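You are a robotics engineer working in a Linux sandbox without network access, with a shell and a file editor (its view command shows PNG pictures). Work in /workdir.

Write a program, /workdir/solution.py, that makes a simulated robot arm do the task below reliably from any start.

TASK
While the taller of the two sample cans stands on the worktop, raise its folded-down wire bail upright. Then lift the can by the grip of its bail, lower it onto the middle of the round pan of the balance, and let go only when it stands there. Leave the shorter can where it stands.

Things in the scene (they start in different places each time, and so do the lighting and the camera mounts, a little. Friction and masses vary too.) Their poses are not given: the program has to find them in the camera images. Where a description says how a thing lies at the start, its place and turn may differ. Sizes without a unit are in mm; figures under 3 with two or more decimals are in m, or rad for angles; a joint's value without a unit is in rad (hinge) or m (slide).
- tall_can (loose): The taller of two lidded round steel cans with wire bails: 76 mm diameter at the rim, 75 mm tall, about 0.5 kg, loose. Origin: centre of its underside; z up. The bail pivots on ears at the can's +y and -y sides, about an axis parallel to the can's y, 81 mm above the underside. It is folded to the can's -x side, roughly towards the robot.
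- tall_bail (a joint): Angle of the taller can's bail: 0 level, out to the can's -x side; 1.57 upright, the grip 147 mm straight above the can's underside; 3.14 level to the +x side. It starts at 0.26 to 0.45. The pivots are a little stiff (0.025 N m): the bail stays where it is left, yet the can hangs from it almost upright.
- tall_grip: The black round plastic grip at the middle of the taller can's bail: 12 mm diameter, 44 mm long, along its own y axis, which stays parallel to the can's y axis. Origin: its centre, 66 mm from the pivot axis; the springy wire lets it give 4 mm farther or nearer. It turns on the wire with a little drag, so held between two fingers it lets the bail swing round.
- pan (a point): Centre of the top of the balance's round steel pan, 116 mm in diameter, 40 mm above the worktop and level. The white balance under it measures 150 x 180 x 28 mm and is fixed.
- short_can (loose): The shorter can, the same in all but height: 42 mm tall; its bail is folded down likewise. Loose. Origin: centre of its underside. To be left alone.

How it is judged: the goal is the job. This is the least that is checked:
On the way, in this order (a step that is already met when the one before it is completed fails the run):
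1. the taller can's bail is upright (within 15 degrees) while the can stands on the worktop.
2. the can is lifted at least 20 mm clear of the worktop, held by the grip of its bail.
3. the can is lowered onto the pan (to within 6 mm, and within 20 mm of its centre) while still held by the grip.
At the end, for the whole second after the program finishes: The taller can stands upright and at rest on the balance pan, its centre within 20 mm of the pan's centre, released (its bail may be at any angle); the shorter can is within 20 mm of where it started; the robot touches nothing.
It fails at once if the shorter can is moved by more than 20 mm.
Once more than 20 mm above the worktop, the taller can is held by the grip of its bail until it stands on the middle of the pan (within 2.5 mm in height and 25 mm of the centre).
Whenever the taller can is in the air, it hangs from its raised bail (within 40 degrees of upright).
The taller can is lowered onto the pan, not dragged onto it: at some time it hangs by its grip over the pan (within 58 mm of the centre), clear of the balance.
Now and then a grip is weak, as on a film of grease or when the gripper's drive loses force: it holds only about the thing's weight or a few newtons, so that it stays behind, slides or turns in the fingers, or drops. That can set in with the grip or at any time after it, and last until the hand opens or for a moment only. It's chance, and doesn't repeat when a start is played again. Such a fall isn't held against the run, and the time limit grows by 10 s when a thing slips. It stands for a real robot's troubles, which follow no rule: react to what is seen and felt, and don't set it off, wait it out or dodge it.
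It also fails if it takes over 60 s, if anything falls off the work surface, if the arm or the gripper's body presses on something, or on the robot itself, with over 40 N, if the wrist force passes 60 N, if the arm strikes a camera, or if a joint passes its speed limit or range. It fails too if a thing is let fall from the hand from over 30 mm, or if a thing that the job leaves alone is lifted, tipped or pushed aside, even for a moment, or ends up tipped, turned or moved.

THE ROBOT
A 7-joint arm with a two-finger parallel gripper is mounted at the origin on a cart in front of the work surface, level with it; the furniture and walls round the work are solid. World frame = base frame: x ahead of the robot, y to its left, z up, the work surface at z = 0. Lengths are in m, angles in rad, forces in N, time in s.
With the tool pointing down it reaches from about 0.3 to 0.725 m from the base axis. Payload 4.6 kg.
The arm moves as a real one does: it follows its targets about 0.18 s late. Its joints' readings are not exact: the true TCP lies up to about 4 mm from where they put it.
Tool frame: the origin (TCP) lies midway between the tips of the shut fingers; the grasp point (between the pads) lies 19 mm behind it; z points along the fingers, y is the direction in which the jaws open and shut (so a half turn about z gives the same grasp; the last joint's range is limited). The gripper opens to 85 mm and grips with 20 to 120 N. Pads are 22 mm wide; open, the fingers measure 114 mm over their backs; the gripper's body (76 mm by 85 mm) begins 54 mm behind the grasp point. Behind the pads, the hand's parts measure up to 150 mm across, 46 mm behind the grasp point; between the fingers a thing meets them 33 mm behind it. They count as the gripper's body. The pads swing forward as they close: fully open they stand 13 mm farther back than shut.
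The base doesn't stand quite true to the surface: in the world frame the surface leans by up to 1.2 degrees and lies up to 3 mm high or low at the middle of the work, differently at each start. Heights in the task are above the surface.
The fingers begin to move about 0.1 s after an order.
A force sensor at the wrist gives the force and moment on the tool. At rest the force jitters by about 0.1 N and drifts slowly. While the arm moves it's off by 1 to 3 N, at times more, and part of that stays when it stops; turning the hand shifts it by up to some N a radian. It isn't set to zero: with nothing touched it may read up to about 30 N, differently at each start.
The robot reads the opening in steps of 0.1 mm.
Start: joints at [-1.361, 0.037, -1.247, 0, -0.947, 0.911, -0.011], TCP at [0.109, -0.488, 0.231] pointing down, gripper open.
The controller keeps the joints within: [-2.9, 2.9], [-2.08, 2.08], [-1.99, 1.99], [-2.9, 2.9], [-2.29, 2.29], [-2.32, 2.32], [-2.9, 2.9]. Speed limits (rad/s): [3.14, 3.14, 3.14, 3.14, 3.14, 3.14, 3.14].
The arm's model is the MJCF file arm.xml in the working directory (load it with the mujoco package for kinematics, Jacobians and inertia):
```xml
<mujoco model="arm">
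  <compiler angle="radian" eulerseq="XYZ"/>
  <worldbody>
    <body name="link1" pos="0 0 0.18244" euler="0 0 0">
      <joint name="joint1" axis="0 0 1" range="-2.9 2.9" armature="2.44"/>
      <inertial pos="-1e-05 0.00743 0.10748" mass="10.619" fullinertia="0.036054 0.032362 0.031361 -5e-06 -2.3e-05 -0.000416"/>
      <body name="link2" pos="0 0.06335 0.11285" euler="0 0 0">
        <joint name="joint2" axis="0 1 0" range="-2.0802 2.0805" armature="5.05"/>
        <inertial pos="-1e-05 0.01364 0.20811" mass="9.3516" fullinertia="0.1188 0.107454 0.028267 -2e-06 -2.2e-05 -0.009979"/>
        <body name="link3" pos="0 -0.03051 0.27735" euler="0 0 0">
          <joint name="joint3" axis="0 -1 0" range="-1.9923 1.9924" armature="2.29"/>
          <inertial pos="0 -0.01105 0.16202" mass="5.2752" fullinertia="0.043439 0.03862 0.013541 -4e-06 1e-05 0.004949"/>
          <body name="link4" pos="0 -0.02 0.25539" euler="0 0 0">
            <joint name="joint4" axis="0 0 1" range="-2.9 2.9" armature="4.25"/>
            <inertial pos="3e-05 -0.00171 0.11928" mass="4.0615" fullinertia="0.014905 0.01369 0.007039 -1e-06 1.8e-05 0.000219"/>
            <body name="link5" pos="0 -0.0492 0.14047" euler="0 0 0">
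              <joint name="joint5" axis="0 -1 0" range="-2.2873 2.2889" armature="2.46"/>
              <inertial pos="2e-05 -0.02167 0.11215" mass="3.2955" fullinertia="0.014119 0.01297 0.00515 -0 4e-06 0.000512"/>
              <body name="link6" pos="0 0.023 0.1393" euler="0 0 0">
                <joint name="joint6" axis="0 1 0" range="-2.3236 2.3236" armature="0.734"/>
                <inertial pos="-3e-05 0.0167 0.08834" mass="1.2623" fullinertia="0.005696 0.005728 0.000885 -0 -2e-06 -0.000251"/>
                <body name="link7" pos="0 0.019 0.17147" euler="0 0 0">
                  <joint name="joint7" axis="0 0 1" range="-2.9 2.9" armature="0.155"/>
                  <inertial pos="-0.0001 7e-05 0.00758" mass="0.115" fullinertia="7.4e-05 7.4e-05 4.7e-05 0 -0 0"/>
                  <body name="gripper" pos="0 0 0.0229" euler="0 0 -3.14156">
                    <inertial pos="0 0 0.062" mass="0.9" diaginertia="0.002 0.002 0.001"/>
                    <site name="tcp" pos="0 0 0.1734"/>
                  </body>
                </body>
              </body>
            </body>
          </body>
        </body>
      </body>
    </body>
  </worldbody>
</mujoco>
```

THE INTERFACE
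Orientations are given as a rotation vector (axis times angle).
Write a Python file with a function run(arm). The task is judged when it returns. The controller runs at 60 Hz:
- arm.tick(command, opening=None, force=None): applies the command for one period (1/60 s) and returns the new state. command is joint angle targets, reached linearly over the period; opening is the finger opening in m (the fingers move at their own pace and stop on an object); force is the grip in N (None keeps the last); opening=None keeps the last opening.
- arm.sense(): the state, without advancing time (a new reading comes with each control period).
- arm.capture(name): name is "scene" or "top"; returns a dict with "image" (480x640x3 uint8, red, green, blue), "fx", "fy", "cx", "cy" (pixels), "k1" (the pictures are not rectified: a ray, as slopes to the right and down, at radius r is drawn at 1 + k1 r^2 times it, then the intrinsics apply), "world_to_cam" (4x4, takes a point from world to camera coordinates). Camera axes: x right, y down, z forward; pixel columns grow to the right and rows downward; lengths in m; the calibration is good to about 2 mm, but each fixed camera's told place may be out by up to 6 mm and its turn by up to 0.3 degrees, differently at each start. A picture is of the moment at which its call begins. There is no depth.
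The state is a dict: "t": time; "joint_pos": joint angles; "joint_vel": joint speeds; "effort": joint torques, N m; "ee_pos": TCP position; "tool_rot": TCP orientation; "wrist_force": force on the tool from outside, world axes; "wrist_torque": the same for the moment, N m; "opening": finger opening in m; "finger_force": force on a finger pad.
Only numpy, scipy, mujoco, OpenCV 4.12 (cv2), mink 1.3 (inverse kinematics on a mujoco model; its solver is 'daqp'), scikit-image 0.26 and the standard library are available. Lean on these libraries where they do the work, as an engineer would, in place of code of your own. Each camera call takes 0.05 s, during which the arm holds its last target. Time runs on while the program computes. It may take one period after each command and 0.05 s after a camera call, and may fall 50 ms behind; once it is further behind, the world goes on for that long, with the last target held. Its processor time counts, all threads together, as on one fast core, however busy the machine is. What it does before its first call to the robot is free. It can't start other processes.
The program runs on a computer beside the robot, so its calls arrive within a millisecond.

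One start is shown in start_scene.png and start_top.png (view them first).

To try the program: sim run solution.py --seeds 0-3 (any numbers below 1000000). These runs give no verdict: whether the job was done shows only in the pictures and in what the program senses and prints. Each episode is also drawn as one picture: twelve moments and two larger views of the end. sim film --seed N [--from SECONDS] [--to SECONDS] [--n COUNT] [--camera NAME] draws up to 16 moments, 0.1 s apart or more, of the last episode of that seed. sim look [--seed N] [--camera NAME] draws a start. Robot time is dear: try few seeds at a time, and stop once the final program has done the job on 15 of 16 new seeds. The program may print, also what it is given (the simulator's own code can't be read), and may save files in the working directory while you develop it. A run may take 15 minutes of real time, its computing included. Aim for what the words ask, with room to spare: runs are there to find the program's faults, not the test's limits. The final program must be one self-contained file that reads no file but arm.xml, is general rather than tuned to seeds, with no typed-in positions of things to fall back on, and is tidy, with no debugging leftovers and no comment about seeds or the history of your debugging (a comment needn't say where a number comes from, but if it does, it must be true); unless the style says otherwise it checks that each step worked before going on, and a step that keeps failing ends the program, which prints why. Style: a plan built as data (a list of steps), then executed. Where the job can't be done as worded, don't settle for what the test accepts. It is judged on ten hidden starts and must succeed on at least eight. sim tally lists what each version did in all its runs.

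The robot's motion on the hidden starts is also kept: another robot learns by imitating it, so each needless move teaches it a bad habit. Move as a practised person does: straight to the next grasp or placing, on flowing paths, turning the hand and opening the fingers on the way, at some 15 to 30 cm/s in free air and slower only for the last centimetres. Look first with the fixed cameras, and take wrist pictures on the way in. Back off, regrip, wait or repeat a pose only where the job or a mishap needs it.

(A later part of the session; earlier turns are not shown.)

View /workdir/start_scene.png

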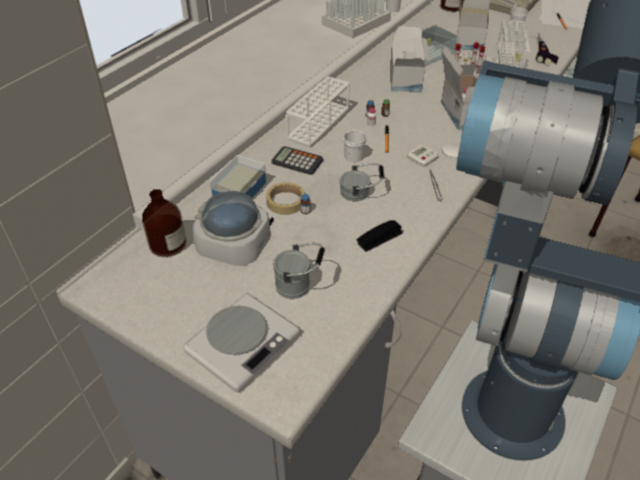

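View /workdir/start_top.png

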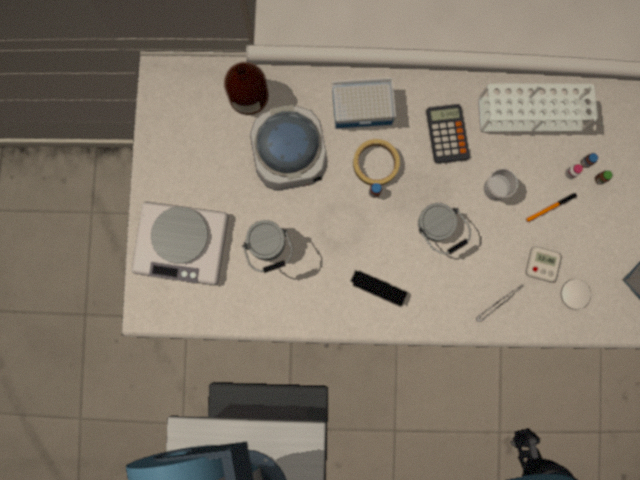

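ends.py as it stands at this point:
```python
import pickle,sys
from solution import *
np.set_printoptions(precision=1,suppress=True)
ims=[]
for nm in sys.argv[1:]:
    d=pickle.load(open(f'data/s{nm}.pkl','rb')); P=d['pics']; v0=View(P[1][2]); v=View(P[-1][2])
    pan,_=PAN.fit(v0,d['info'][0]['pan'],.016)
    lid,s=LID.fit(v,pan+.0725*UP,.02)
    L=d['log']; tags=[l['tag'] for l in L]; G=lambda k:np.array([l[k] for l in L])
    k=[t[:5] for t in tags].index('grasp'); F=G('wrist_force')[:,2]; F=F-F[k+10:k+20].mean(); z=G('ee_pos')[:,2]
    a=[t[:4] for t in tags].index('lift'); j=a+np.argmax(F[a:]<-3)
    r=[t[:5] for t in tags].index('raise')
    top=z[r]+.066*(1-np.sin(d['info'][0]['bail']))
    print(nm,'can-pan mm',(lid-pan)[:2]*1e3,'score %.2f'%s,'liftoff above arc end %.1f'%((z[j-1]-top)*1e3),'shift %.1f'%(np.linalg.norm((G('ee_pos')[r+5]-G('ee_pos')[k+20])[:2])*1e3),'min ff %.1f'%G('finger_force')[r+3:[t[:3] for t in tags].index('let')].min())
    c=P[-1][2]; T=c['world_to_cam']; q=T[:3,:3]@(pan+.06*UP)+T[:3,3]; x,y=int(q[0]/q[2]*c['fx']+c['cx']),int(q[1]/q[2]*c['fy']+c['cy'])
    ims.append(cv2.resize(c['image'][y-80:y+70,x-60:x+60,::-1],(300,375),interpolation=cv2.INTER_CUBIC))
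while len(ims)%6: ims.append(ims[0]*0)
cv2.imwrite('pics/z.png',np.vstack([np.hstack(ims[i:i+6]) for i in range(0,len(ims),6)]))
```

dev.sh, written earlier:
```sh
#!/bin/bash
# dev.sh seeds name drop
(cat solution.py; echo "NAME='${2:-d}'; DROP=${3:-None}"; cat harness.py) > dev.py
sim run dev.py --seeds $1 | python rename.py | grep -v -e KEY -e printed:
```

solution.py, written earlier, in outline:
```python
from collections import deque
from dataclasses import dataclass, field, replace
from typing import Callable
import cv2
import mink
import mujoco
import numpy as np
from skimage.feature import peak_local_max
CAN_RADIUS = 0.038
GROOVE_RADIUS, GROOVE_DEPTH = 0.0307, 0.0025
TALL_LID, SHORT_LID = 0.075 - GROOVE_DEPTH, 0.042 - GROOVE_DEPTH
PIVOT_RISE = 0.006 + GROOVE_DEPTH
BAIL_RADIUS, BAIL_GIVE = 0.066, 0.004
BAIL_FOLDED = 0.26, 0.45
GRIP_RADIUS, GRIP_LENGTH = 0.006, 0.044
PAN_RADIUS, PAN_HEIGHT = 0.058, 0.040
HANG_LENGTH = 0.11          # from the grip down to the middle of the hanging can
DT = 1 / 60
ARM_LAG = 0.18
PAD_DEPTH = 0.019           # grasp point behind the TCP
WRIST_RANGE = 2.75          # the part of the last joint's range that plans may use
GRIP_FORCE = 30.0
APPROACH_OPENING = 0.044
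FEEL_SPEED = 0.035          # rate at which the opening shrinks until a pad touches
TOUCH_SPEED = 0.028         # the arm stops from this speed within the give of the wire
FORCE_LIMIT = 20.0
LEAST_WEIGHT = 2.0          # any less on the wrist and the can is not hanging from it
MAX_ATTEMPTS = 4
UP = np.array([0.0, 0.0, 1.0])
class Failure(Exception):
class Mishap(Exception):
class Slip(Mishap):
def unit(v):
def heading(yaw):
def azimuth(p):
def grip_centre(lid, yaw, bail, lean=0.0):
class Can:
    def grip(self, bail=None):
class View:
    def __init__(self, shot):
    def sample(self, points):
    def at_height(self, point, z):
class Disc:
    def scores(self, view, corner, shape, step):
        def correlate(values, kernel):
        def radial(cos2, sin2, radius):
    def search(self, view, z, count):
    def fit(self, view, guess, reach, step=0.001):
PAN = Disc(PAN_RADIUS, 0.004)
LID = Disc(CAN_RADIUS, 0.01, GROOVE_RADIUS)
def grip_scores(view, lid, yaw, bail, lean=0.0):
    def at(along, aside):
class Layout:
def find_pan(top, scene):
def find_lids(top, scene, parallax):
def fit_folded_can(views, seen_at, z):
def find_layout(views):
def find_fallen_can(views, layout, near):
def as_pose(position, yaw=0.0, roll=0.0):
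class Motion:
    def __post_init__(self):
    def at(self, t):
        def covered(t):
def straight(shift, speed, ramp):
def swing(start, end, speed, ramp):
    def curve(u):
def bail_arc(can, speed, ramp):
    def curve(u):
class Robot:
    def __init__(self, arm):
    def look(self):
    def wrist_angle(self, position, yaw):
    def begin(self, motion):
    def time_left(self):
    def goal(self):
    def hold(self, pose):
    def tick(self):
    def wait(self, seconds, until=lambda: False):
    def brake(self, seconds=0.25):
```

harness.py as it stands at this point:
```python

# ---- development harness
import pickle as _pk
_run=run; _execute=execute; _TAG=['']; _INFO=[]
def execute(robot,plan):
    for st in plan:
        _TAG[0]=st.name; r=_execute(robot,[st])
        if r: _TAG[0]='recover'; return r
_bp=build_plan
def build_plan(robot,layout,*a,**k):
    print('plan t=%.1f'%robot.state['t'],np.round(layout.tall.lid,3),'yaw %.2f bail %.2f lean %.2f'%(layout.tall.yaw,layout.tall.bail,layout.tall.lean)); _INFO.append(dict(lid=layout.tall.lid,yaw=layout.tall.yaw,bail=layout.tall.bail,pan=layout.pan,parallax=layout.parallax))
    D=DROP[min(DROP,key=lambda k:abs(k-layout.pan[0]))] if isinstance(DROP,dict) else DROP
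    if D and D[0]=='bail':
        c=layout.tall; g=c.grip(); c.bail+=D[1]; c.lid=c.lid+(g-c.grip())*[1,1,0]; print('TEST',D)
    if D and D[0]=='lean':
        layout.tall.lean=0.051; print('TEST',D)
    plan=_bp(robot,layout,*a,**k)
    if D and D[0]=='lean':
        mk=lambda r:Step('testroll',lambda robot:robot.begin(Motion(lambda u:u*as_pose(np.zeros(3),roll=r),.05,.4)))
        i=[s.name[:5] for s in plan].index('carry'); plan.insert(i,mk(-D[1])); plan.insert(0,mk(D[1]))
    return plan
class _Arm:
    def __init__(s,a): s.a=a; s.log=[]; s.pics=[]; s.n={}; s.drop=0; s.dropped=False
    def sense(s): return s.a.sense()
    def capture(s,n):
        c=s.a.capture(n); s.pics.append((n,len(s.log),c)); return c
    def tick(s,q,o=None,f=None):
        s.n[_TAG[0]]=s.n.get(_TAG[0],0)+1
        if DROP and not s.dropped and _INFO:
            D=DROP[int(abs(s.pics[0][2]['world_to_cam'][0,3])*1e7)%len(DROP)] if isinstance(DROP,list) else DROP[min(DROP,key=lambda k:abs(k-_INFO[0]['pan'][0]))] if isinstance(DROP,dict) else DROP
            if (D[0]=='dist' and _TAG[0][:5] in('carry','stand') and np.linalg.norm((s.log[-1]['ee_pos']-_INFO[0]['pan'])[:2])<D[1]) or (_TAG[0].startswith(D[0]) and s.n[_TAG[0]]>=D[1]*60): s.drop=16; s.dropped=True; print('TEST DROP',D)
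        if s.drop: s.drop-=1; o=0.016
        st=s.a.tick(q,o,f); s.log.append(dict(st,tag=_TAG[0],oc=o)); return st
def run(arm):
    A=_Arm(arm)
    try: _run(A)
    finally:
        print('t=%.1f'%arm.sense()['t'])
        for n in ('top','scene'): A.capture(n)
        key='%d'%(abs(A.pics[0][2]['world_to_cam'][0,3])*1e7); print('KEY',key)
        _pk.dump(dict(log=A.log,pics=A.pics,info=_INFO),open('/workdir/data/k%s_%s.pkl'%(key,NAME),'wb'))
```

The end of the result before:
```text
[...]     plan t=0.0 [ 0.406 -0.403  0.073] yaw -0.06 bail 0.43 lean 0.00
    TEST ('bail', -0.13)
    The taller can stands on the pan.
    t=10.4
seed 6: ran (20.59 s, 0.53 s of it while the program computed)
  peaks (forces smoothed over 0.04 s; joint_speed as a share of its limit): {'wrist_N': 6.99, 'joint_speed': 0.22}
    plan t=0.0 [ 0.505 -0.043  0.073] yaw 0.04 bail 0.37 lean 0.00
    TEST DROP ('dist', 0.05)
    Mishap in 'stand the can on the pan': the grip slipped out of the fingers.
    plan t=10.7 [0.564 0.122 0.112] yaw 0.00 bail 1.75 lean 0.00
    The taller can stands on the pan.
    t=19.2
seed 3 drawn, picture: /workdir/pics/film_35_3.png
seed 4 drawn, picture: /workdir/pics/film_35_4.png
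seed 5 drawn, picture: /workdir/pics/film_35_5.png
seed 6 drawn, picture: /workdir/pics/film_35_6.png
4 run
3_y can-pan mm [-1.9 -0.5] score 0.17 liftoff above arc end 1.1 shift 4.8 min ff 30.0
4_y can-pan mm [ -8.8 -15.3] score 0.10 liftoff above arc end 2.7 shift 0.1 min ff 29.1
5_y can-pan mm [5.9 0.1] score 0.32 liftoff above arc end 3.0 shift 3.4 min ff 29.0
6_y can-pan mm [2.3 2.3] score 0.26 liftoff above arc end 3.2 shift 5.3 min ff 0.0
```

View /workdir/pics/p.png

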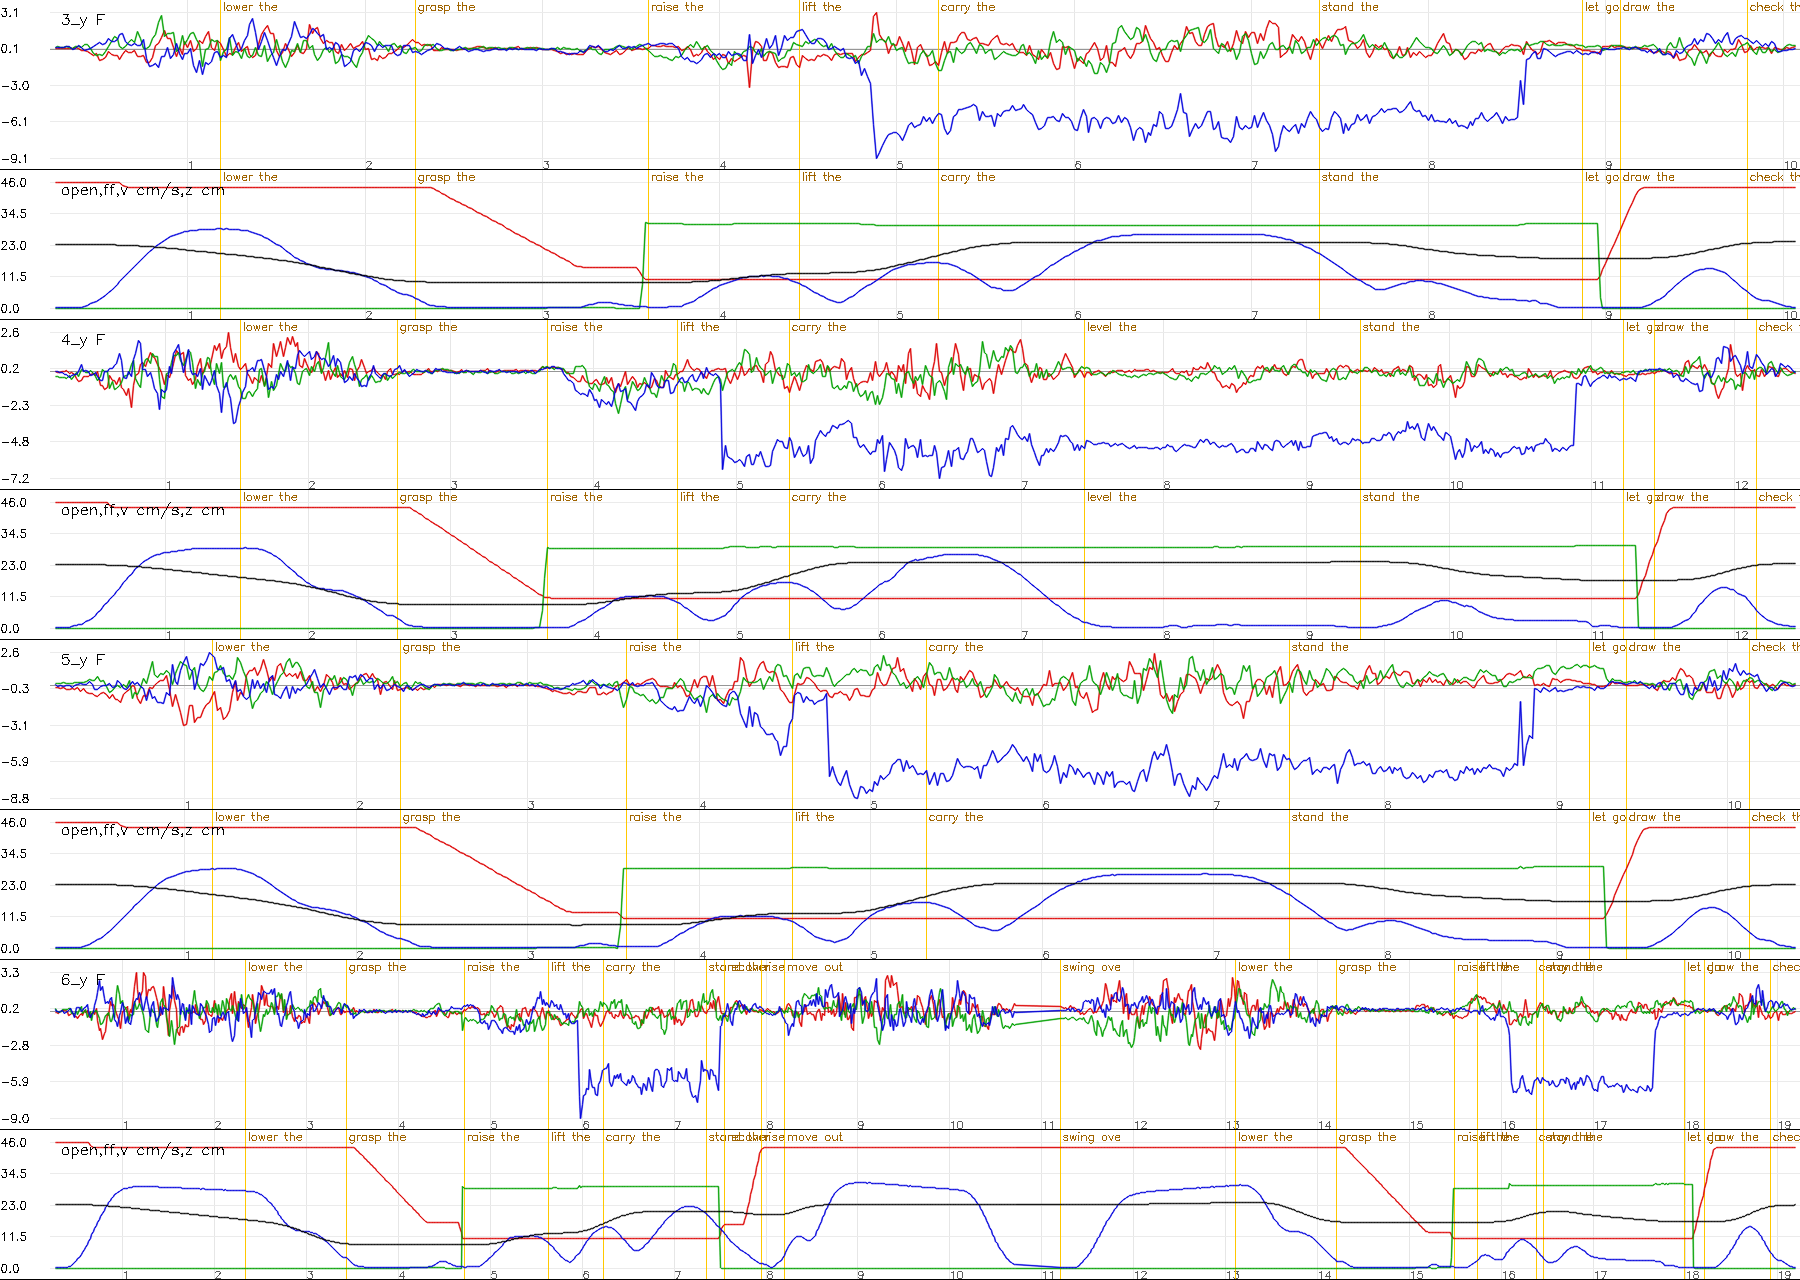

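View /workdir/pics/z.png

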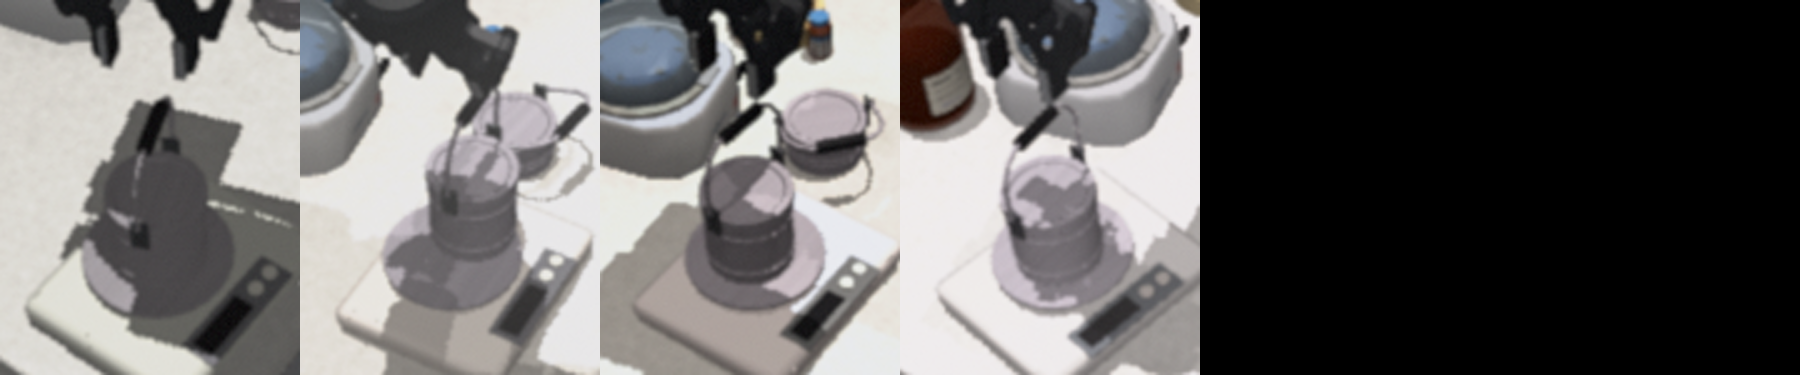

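```bash
cd /workdir; cat > t8.py <<'E'
import pickle
from solution import *
from scipy.spatial.transform import Rotation as Ro
np.set_printoptions(precision=3,suppress=True,linewidth=160)
d=pickle.load(open('data/s4_y.pkl','rb')); L=d['log']; print(d['info'])
for l in L[200::40]: print(l['tag'][:8],l['ee_pos'],Ro.from_rotvec(l['tool_rot']).as_matrix()[:,2],l['joint_pos'][3].round(2),(l['wrist_torque']-L[200]['wrist_torque']))
class Fake:
    def sense(s): return dict(L[0],joint_pos=np.array([-1.361, 0.037, -1.247, 0, -0.947, 0.911, -0.011]))
    def tick(s,q,*a): return dict(L[0],joint_pos=q)
for c in (.05,.004):
  for p in ([.42,.13,.2],[.58,.12,.2],[.31,-.05,.085]):
    for roll in (0,.3):
        R=Robot(Fake()); R.posture_task.cost[3]=c
        move(R,swing(R.pose.copy(),as_pose(p,-3.),.3,.5),lambda r:0); R.begin(Motion(lambda u:u*as_pose(np.zeros(3),roll=roll),.05,.5)); q=[]
        while R.time_left()>0: R.tick(); q.append(R.joints.q)
        T=R.joints.get_transform_frame_to_world('tcp','site'); z=T.rotation().as_matrix()[:,2]
        print(c,p,roll,(T.translation()-PAD_DEPTH*(UP+z)-p)*1e3,z,R.joints.q,np.abs(np.diff(q,axis=0)).max()*60)
E
python t8.py
```

```text
[{'lid': array([ 0.482, -0.303,  0.073]), 'yaw': np.float64(0.13000000000000148), 'bail': np.float64(0.3606666666666667), 'pan': array([0.46 , 0.011, 0.04 ]), 'parallax': array([ 0.002, -0.005,  0.   ])}]
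grasp th [ 0.421 -0.313  0.086] [ 0.027 -0.195 -0.98 ] -0.16 [0. 0. 0.]
raise th [ 0.434 -0.31   0.106] [ 0.026 -0.195 -0.98 ] -0.16 [-0.139  0.108 -0.062]
lift the [ 0.481 -0.303  0.131] [ 0.026 -0.195 -0.98 ] -0.17 [-0.142  0.061 -0.018]
carry th [ 0.482 -0.302  0.22 ] [ 0.025 -0.194 -0.981] -0.17 [0.167 0.012 0.004]
carry th [ 0.477 -0.23   0.24 ] [ 0.003 -0.015 -1.   ] -0.01 [-0.308 -0.091  0.035]
carry th [ 0.465 -0.057  0.24 ] [-0.001 -0.001 -1.   ] -0.0 [-0.174 -0.028  0.044]
level th [0.46  0.011 0.24 ] [-0. -0. -1.] -0.0 [-0.233 -0.026  0.037]
level th [0.46  0.012 0.24 ] [ 0.002 -0.014 -1.   ] -0.01 [-0.197 -0.019  0.032]
level th [0.461 0.006 0.24 ] [ 0.034 -0.269 -0.962] -0.28 [ 0.32   0.036 -0.017]
stand th [0.462 0.004 0.241] [ 0.057 -0.429 -0.901] -0.45 [ 0.632  0.101 -0.063]
stand th [0.461 0.003 0.197] [ 0.053 -0.432 -0.9  ] -0.44 [ 0.669  0.114 -0.075]
stand th [0.461 0.003 0.176] [ 0.055 -0.431 -0.901] -0.44 [ 0.325  0.043 -0.058]
draw the [0.461 0.004 0.175] [ 0.055 -0.431 -0.901] -0.44 [ 0.169  0.016 -0.05 ]
check th [0.462 0.004 0.233] [ 0.058 -0.43  -0.901] -0.45 [ 0.159  0.016 -0.05 ]
0.05 [0.42, 0.13, 0.2] 0 [0.031 0.01  0.023] [-0. -0. -1.] [ 0.287 -0.084 -1.377 -0.    -1.217  0.631  1.717] 0.040754277006356254
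0.05 [0.42, 0.13, 0.2] 0.3 [-0.02   0.12  -0.097] [ 0.04  -0.29  -0.956] [ 0.578 -0.042 -1.413 -0.283 -1.055  0.833  1.934] 0.46338921374473596
0.05 [0.58, 0.12, 0.2] 0 [-0.044 -0.009 -0.02 ] [ 0.  0. -1.] [ 0.194  0.281 -1.12   0.    -0.623  1.117  1.624] 0.03917309003934388
0.05 [0.58, 0.12, 0.2] 0.3 [-0.058  0.001 -0.065] [ 0.041 -0.29  -0.956] [ 0.392  0.305 -1.171 -0.292 -0.457  1.278  1.783] 0.4485129746884267
0.05 [0.31, -0.05, 0.085] 0 [ 0.117 -0.019  0.078] [-0.  0. -1.] [-0.178 -0.296 -1.787 -0.    -1.647  0.004  1.251] 0.1351852957850947
0.05 [0.31, -0.05, 0.085] 0.3 [0.124 0.077 0.064] [ 0.041 -0.29  -0.956] [ 0.285 -0.278 -1.835 -0.294 -1.737 -0.112  1.704] 0.7165976173610331
0.004 [0.42, 0.13, 0.2] 0 [0.031 0.01  0.023] [-0. -0. -1.] [ 0.287 -0.084 -1.377 -0.    -1.217  0.631  1.717] 0.0407542727093535
0.004 [0.42, 0.13, 0.2] 0.3 [0.019 0.013 0.014] [ 0.042 -0.293 -0.955] [ 0.586  0.012 -1.336 -0.287 -1.195  0.717  1.934] 0.46879607630156084
0.004 [0.58, 0.12, 0.2] 0 [-0.044 -0.009 -0.02 ] [ 0.  0. -1.] [ 0.194  0.281 -1.12   0.    -0.623  1.117  1.624] 0.03917309451792805
0.004 [0.58, 0.12, 0.2] 0.3 [-0.049 -0.02  -0.022] [ 0.042 -0.293 -0.955] [ 0.402  0.333 -1.107 -0.296 -0.594  1.178  1.782] 0.4534017398341894
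0.004 [0.31, -0.05, 0.085] 0 [ 0.117 -0.019  0.078] [-0.  0. -1.] [-0.178 -0.296 -1.787 -0.    -1.647  0.004  1.251] 0.1351852933390909
0.004 [0.31, -0.05, 0.085] 0.3 [0.13  0.032 0.082] [ 0.041 -0.293 -0.955] [ 0.289 -0.289 -1.844 -0.297 -1.719 -0.09   1.707] 0.723834739149998
```

```bash
cd /workdir; python - <<'E'
h=open('harness.py').read()
h=h.replace("plan.insert(0,mk(D[1]))","plan.insert(0,mk(D[1])); z=robot.zero_moment.copy(); plan.insert(i+1,Step('testtare',lambda robot:setattr(robot,'zero_moment',z)))")
open('harness.py','w').write(h)
E
./dev.sh 4 y "('lean',.2)" | grep -v drawn;  ./dev.sh 20-30 | grep -v drawn; python ends.py 4_y {20..30}_d
```

View /workdir/pics/z.png

```text
seed 4: ran (13.32 s, 0.09 s of it while the program computed)
  peaks (forces smoothed over 0.04 s; joint_speed as a share of its limit): {'wrist_N': 5.62, 'joint_speed': 0.24}
    plan t=0.0 [ 0.482 -0.303  0.073] yaw 0.13 bail 0.36 lean 0.00
    TEST ('lean', 0.2)
    The taller can stands on the pan.
    t=11.9
1 run
seed 20: ran (12.84 s, 0.49 s of it while the program computed)
  peaks (forces smoothed over 0.04 s; joint_speed as a share of its limit): {'wrist_N': 5.62, 'joint_speed': 0.18}
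    plan t=0.0 [ 0.538 -0.346  0.073] yaw 0.25 bail 0.38 lean 0.00
    The taller can stands on the pan.
    t=11.3
seed 21: ran (12.67 s, 0.44 s of it while the program computed)
  peaks (forces smoothed over 0.04 s; joint_speed as a share of its limit): {'wrist_N': 6.4, 'joint_speed': 0.36}
    plan t=0.0 [ 0.517 -0.192  0.073] yaw -0.78 bail 0.35 lean 0.00
    The taller can stands on the pan.
    t=11.2
seed 22: ran (12.6 s, 0.45 s of it while the program computed)
  peaks (forces smoothed over 0.04 s; joint_speed as a share of its limit): {'wrist_N': 6.21, 'joint_speed': 0.18}
    plan t=0.0 [ 0.489 -0.412  0.073] yaw 0.17 bail 0.35 lean 0.00
    The taller can stands on the pan.
    t=11.2
seed 23: ran (12.38 s, 0.43 s of it while the program computed)
  peaks (forces smoothed over 0.04 s; joint_speed as a share of its limit): {'wrist_N': 6.31, 'joint_speed': 0.21}
    plan t=0.0 [ 0.409 -0.348  0.073] yaw 0.13 bail 0.40 lean 0.00
    The taller can stands on the pan.
    t=11.0
seed 24: ran (12.83 s, 0.93 s of it while the program computed)
  peaks (forces smoothed over 0.04 s; joint_speed as a share of its limit): {'wrist_N': 5.12, 'joint_speed': 0.18}
    plan t=0.0 [ 0.546 -0.387  0.073] yaw 0.29 bail 0.39 lean 0.00
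    The taller can stands on the pan.
    t=11.3
seed 25: ran (12.03 s, 0.33 s of it while the program computed)
  peaks (forces smoothed over 0.04 s; joint_speed as a share of its limit): {'wrist_N': 5.16, 'joint_speed': 0.18}
    plan t=0.0 [ 0.493 -0.262  0.073] yaw 0.43 bail 0.37 lean 0.00
    The taller can stands on the pan.
    t=10.6
seed 26: ran (12.01 s, 0.28 s of it while the program computed)
  peaks (forces smoothed over 0.04 s; joint_speed as a share of its limit): {'wrist_N': 7.4, 'joint_speed': 0.27}
    plan t=0.0 [ 0.495 -0.274  0.073] yaw -0.18 bail 0.44 lean 0.00
    The taller can stands on the pan.
    t=10.6
seed 27: ran (12.35 s, 0.12 s of it while the program computed)
  peaks (forces smoothed over 0.04 s; joint_speed as a share of its limit): {'wrist_N': 7.23, 'joint_speed': 0.31}
    plan t=0.0 [ 0.497 -0.433  0.073] yaw -0.35 bail 0.36 lean 0.00
    The taller can stands on the pan.
    t=10.9
seed 28: ran (11.72 s, 0.32 s of it while the program computed)
  peaks (forces smoothed over 0.04 s; joint_speed as a share of its limit): {'wrist_N': 5.43, 'joint_speed': 0.27}
    plan t=0.0 [ 0.503 -0.13   0.073] yaw -0.23 bail 0.39 lean 0.00
    The taller can stands on the pan.
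    t=10.3
seed 29: ran (11.67 s, 0.33 s of it while the program computed)
  peaks (forces smoothed over 0.04 s; joint_speed as a share of its limit): {'wrist_N': 6.41, 'joint_speed': 0.3}
    plan t=0.0 [ 0.492 -0.074  0.073] yaw -0.45 bail 0.41 lean 0.00
    The taller can stands on the pan.
    t=10.3
seed 30: ran (11.35 s, 0.13 s of it while the program computed)
  peaks (forces smoothed over 0.04 s; joint_speed as a share of its limit): {'wrist_N': 5.92, 'joint_speed': 0.2}
    plan t=0.0 [ 0.51  -0.186  0.073] yaw 0.14 bail 0.33 lean 0.00
    The taller can stands on the pan.
    t=9.9
11 run
4_y can-pan mm [-0.4  1.7] score 0.29 liftoff above arc end 2.7 shift 0.1 min ff 29.1
20_d can-pan mm [-2.4  4.7] score 0.29 liftoff above arc end 4.9 shift 0.2 min ff 29.1
21_d can-pan mm [-4.4  2.1] score 0.45 liftoff above arc end 4.1 shift 1.4 min ff 19.7
22_d can-pan mm [-1.3 -0.3] score 0.21 liftoff above arc end 5.0 shift 4.2 min ff 29.1
23_d can-pan mm [ 1.6 -0.1] score 0.23 liftoff above arc end 2.4 shift 0.1 min ff 29.1
24_d can-pan mm [-0.3  1.6] score 0.17 liftoff above arc end 4.8 shift 1.1 min ff 29.1
25_d can-pan mm [-2.2 -2.4] score 0.30 liftoff above arc end 5.1 shift 5.6 min ff 29.0
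26_d can-pan mm [-1.5 -2.1] score 0.45 liftoff above arc end 5.3 shift 5.8 min ff 29.7
27_d can-pan mm [1.7 0.1] score 0.32 liftoff above arc end 3.2 shift 0.5 min ff 28.8
28_d can-pan mm [ 0.5 -2.4] score 0.32 liftoff above arc end 5.4 shift 4.1 min ff 29.5
29_d can-pan mm [-3.6 -0.6] score 0.27 liftoff above arc end 3.1 shift 1.0 min ff 29.2
30_d can-pan mm [-2.6  1.2] score 0.21 liftoff above arc end 3.3 shift 0.2 min ff 29.2
```

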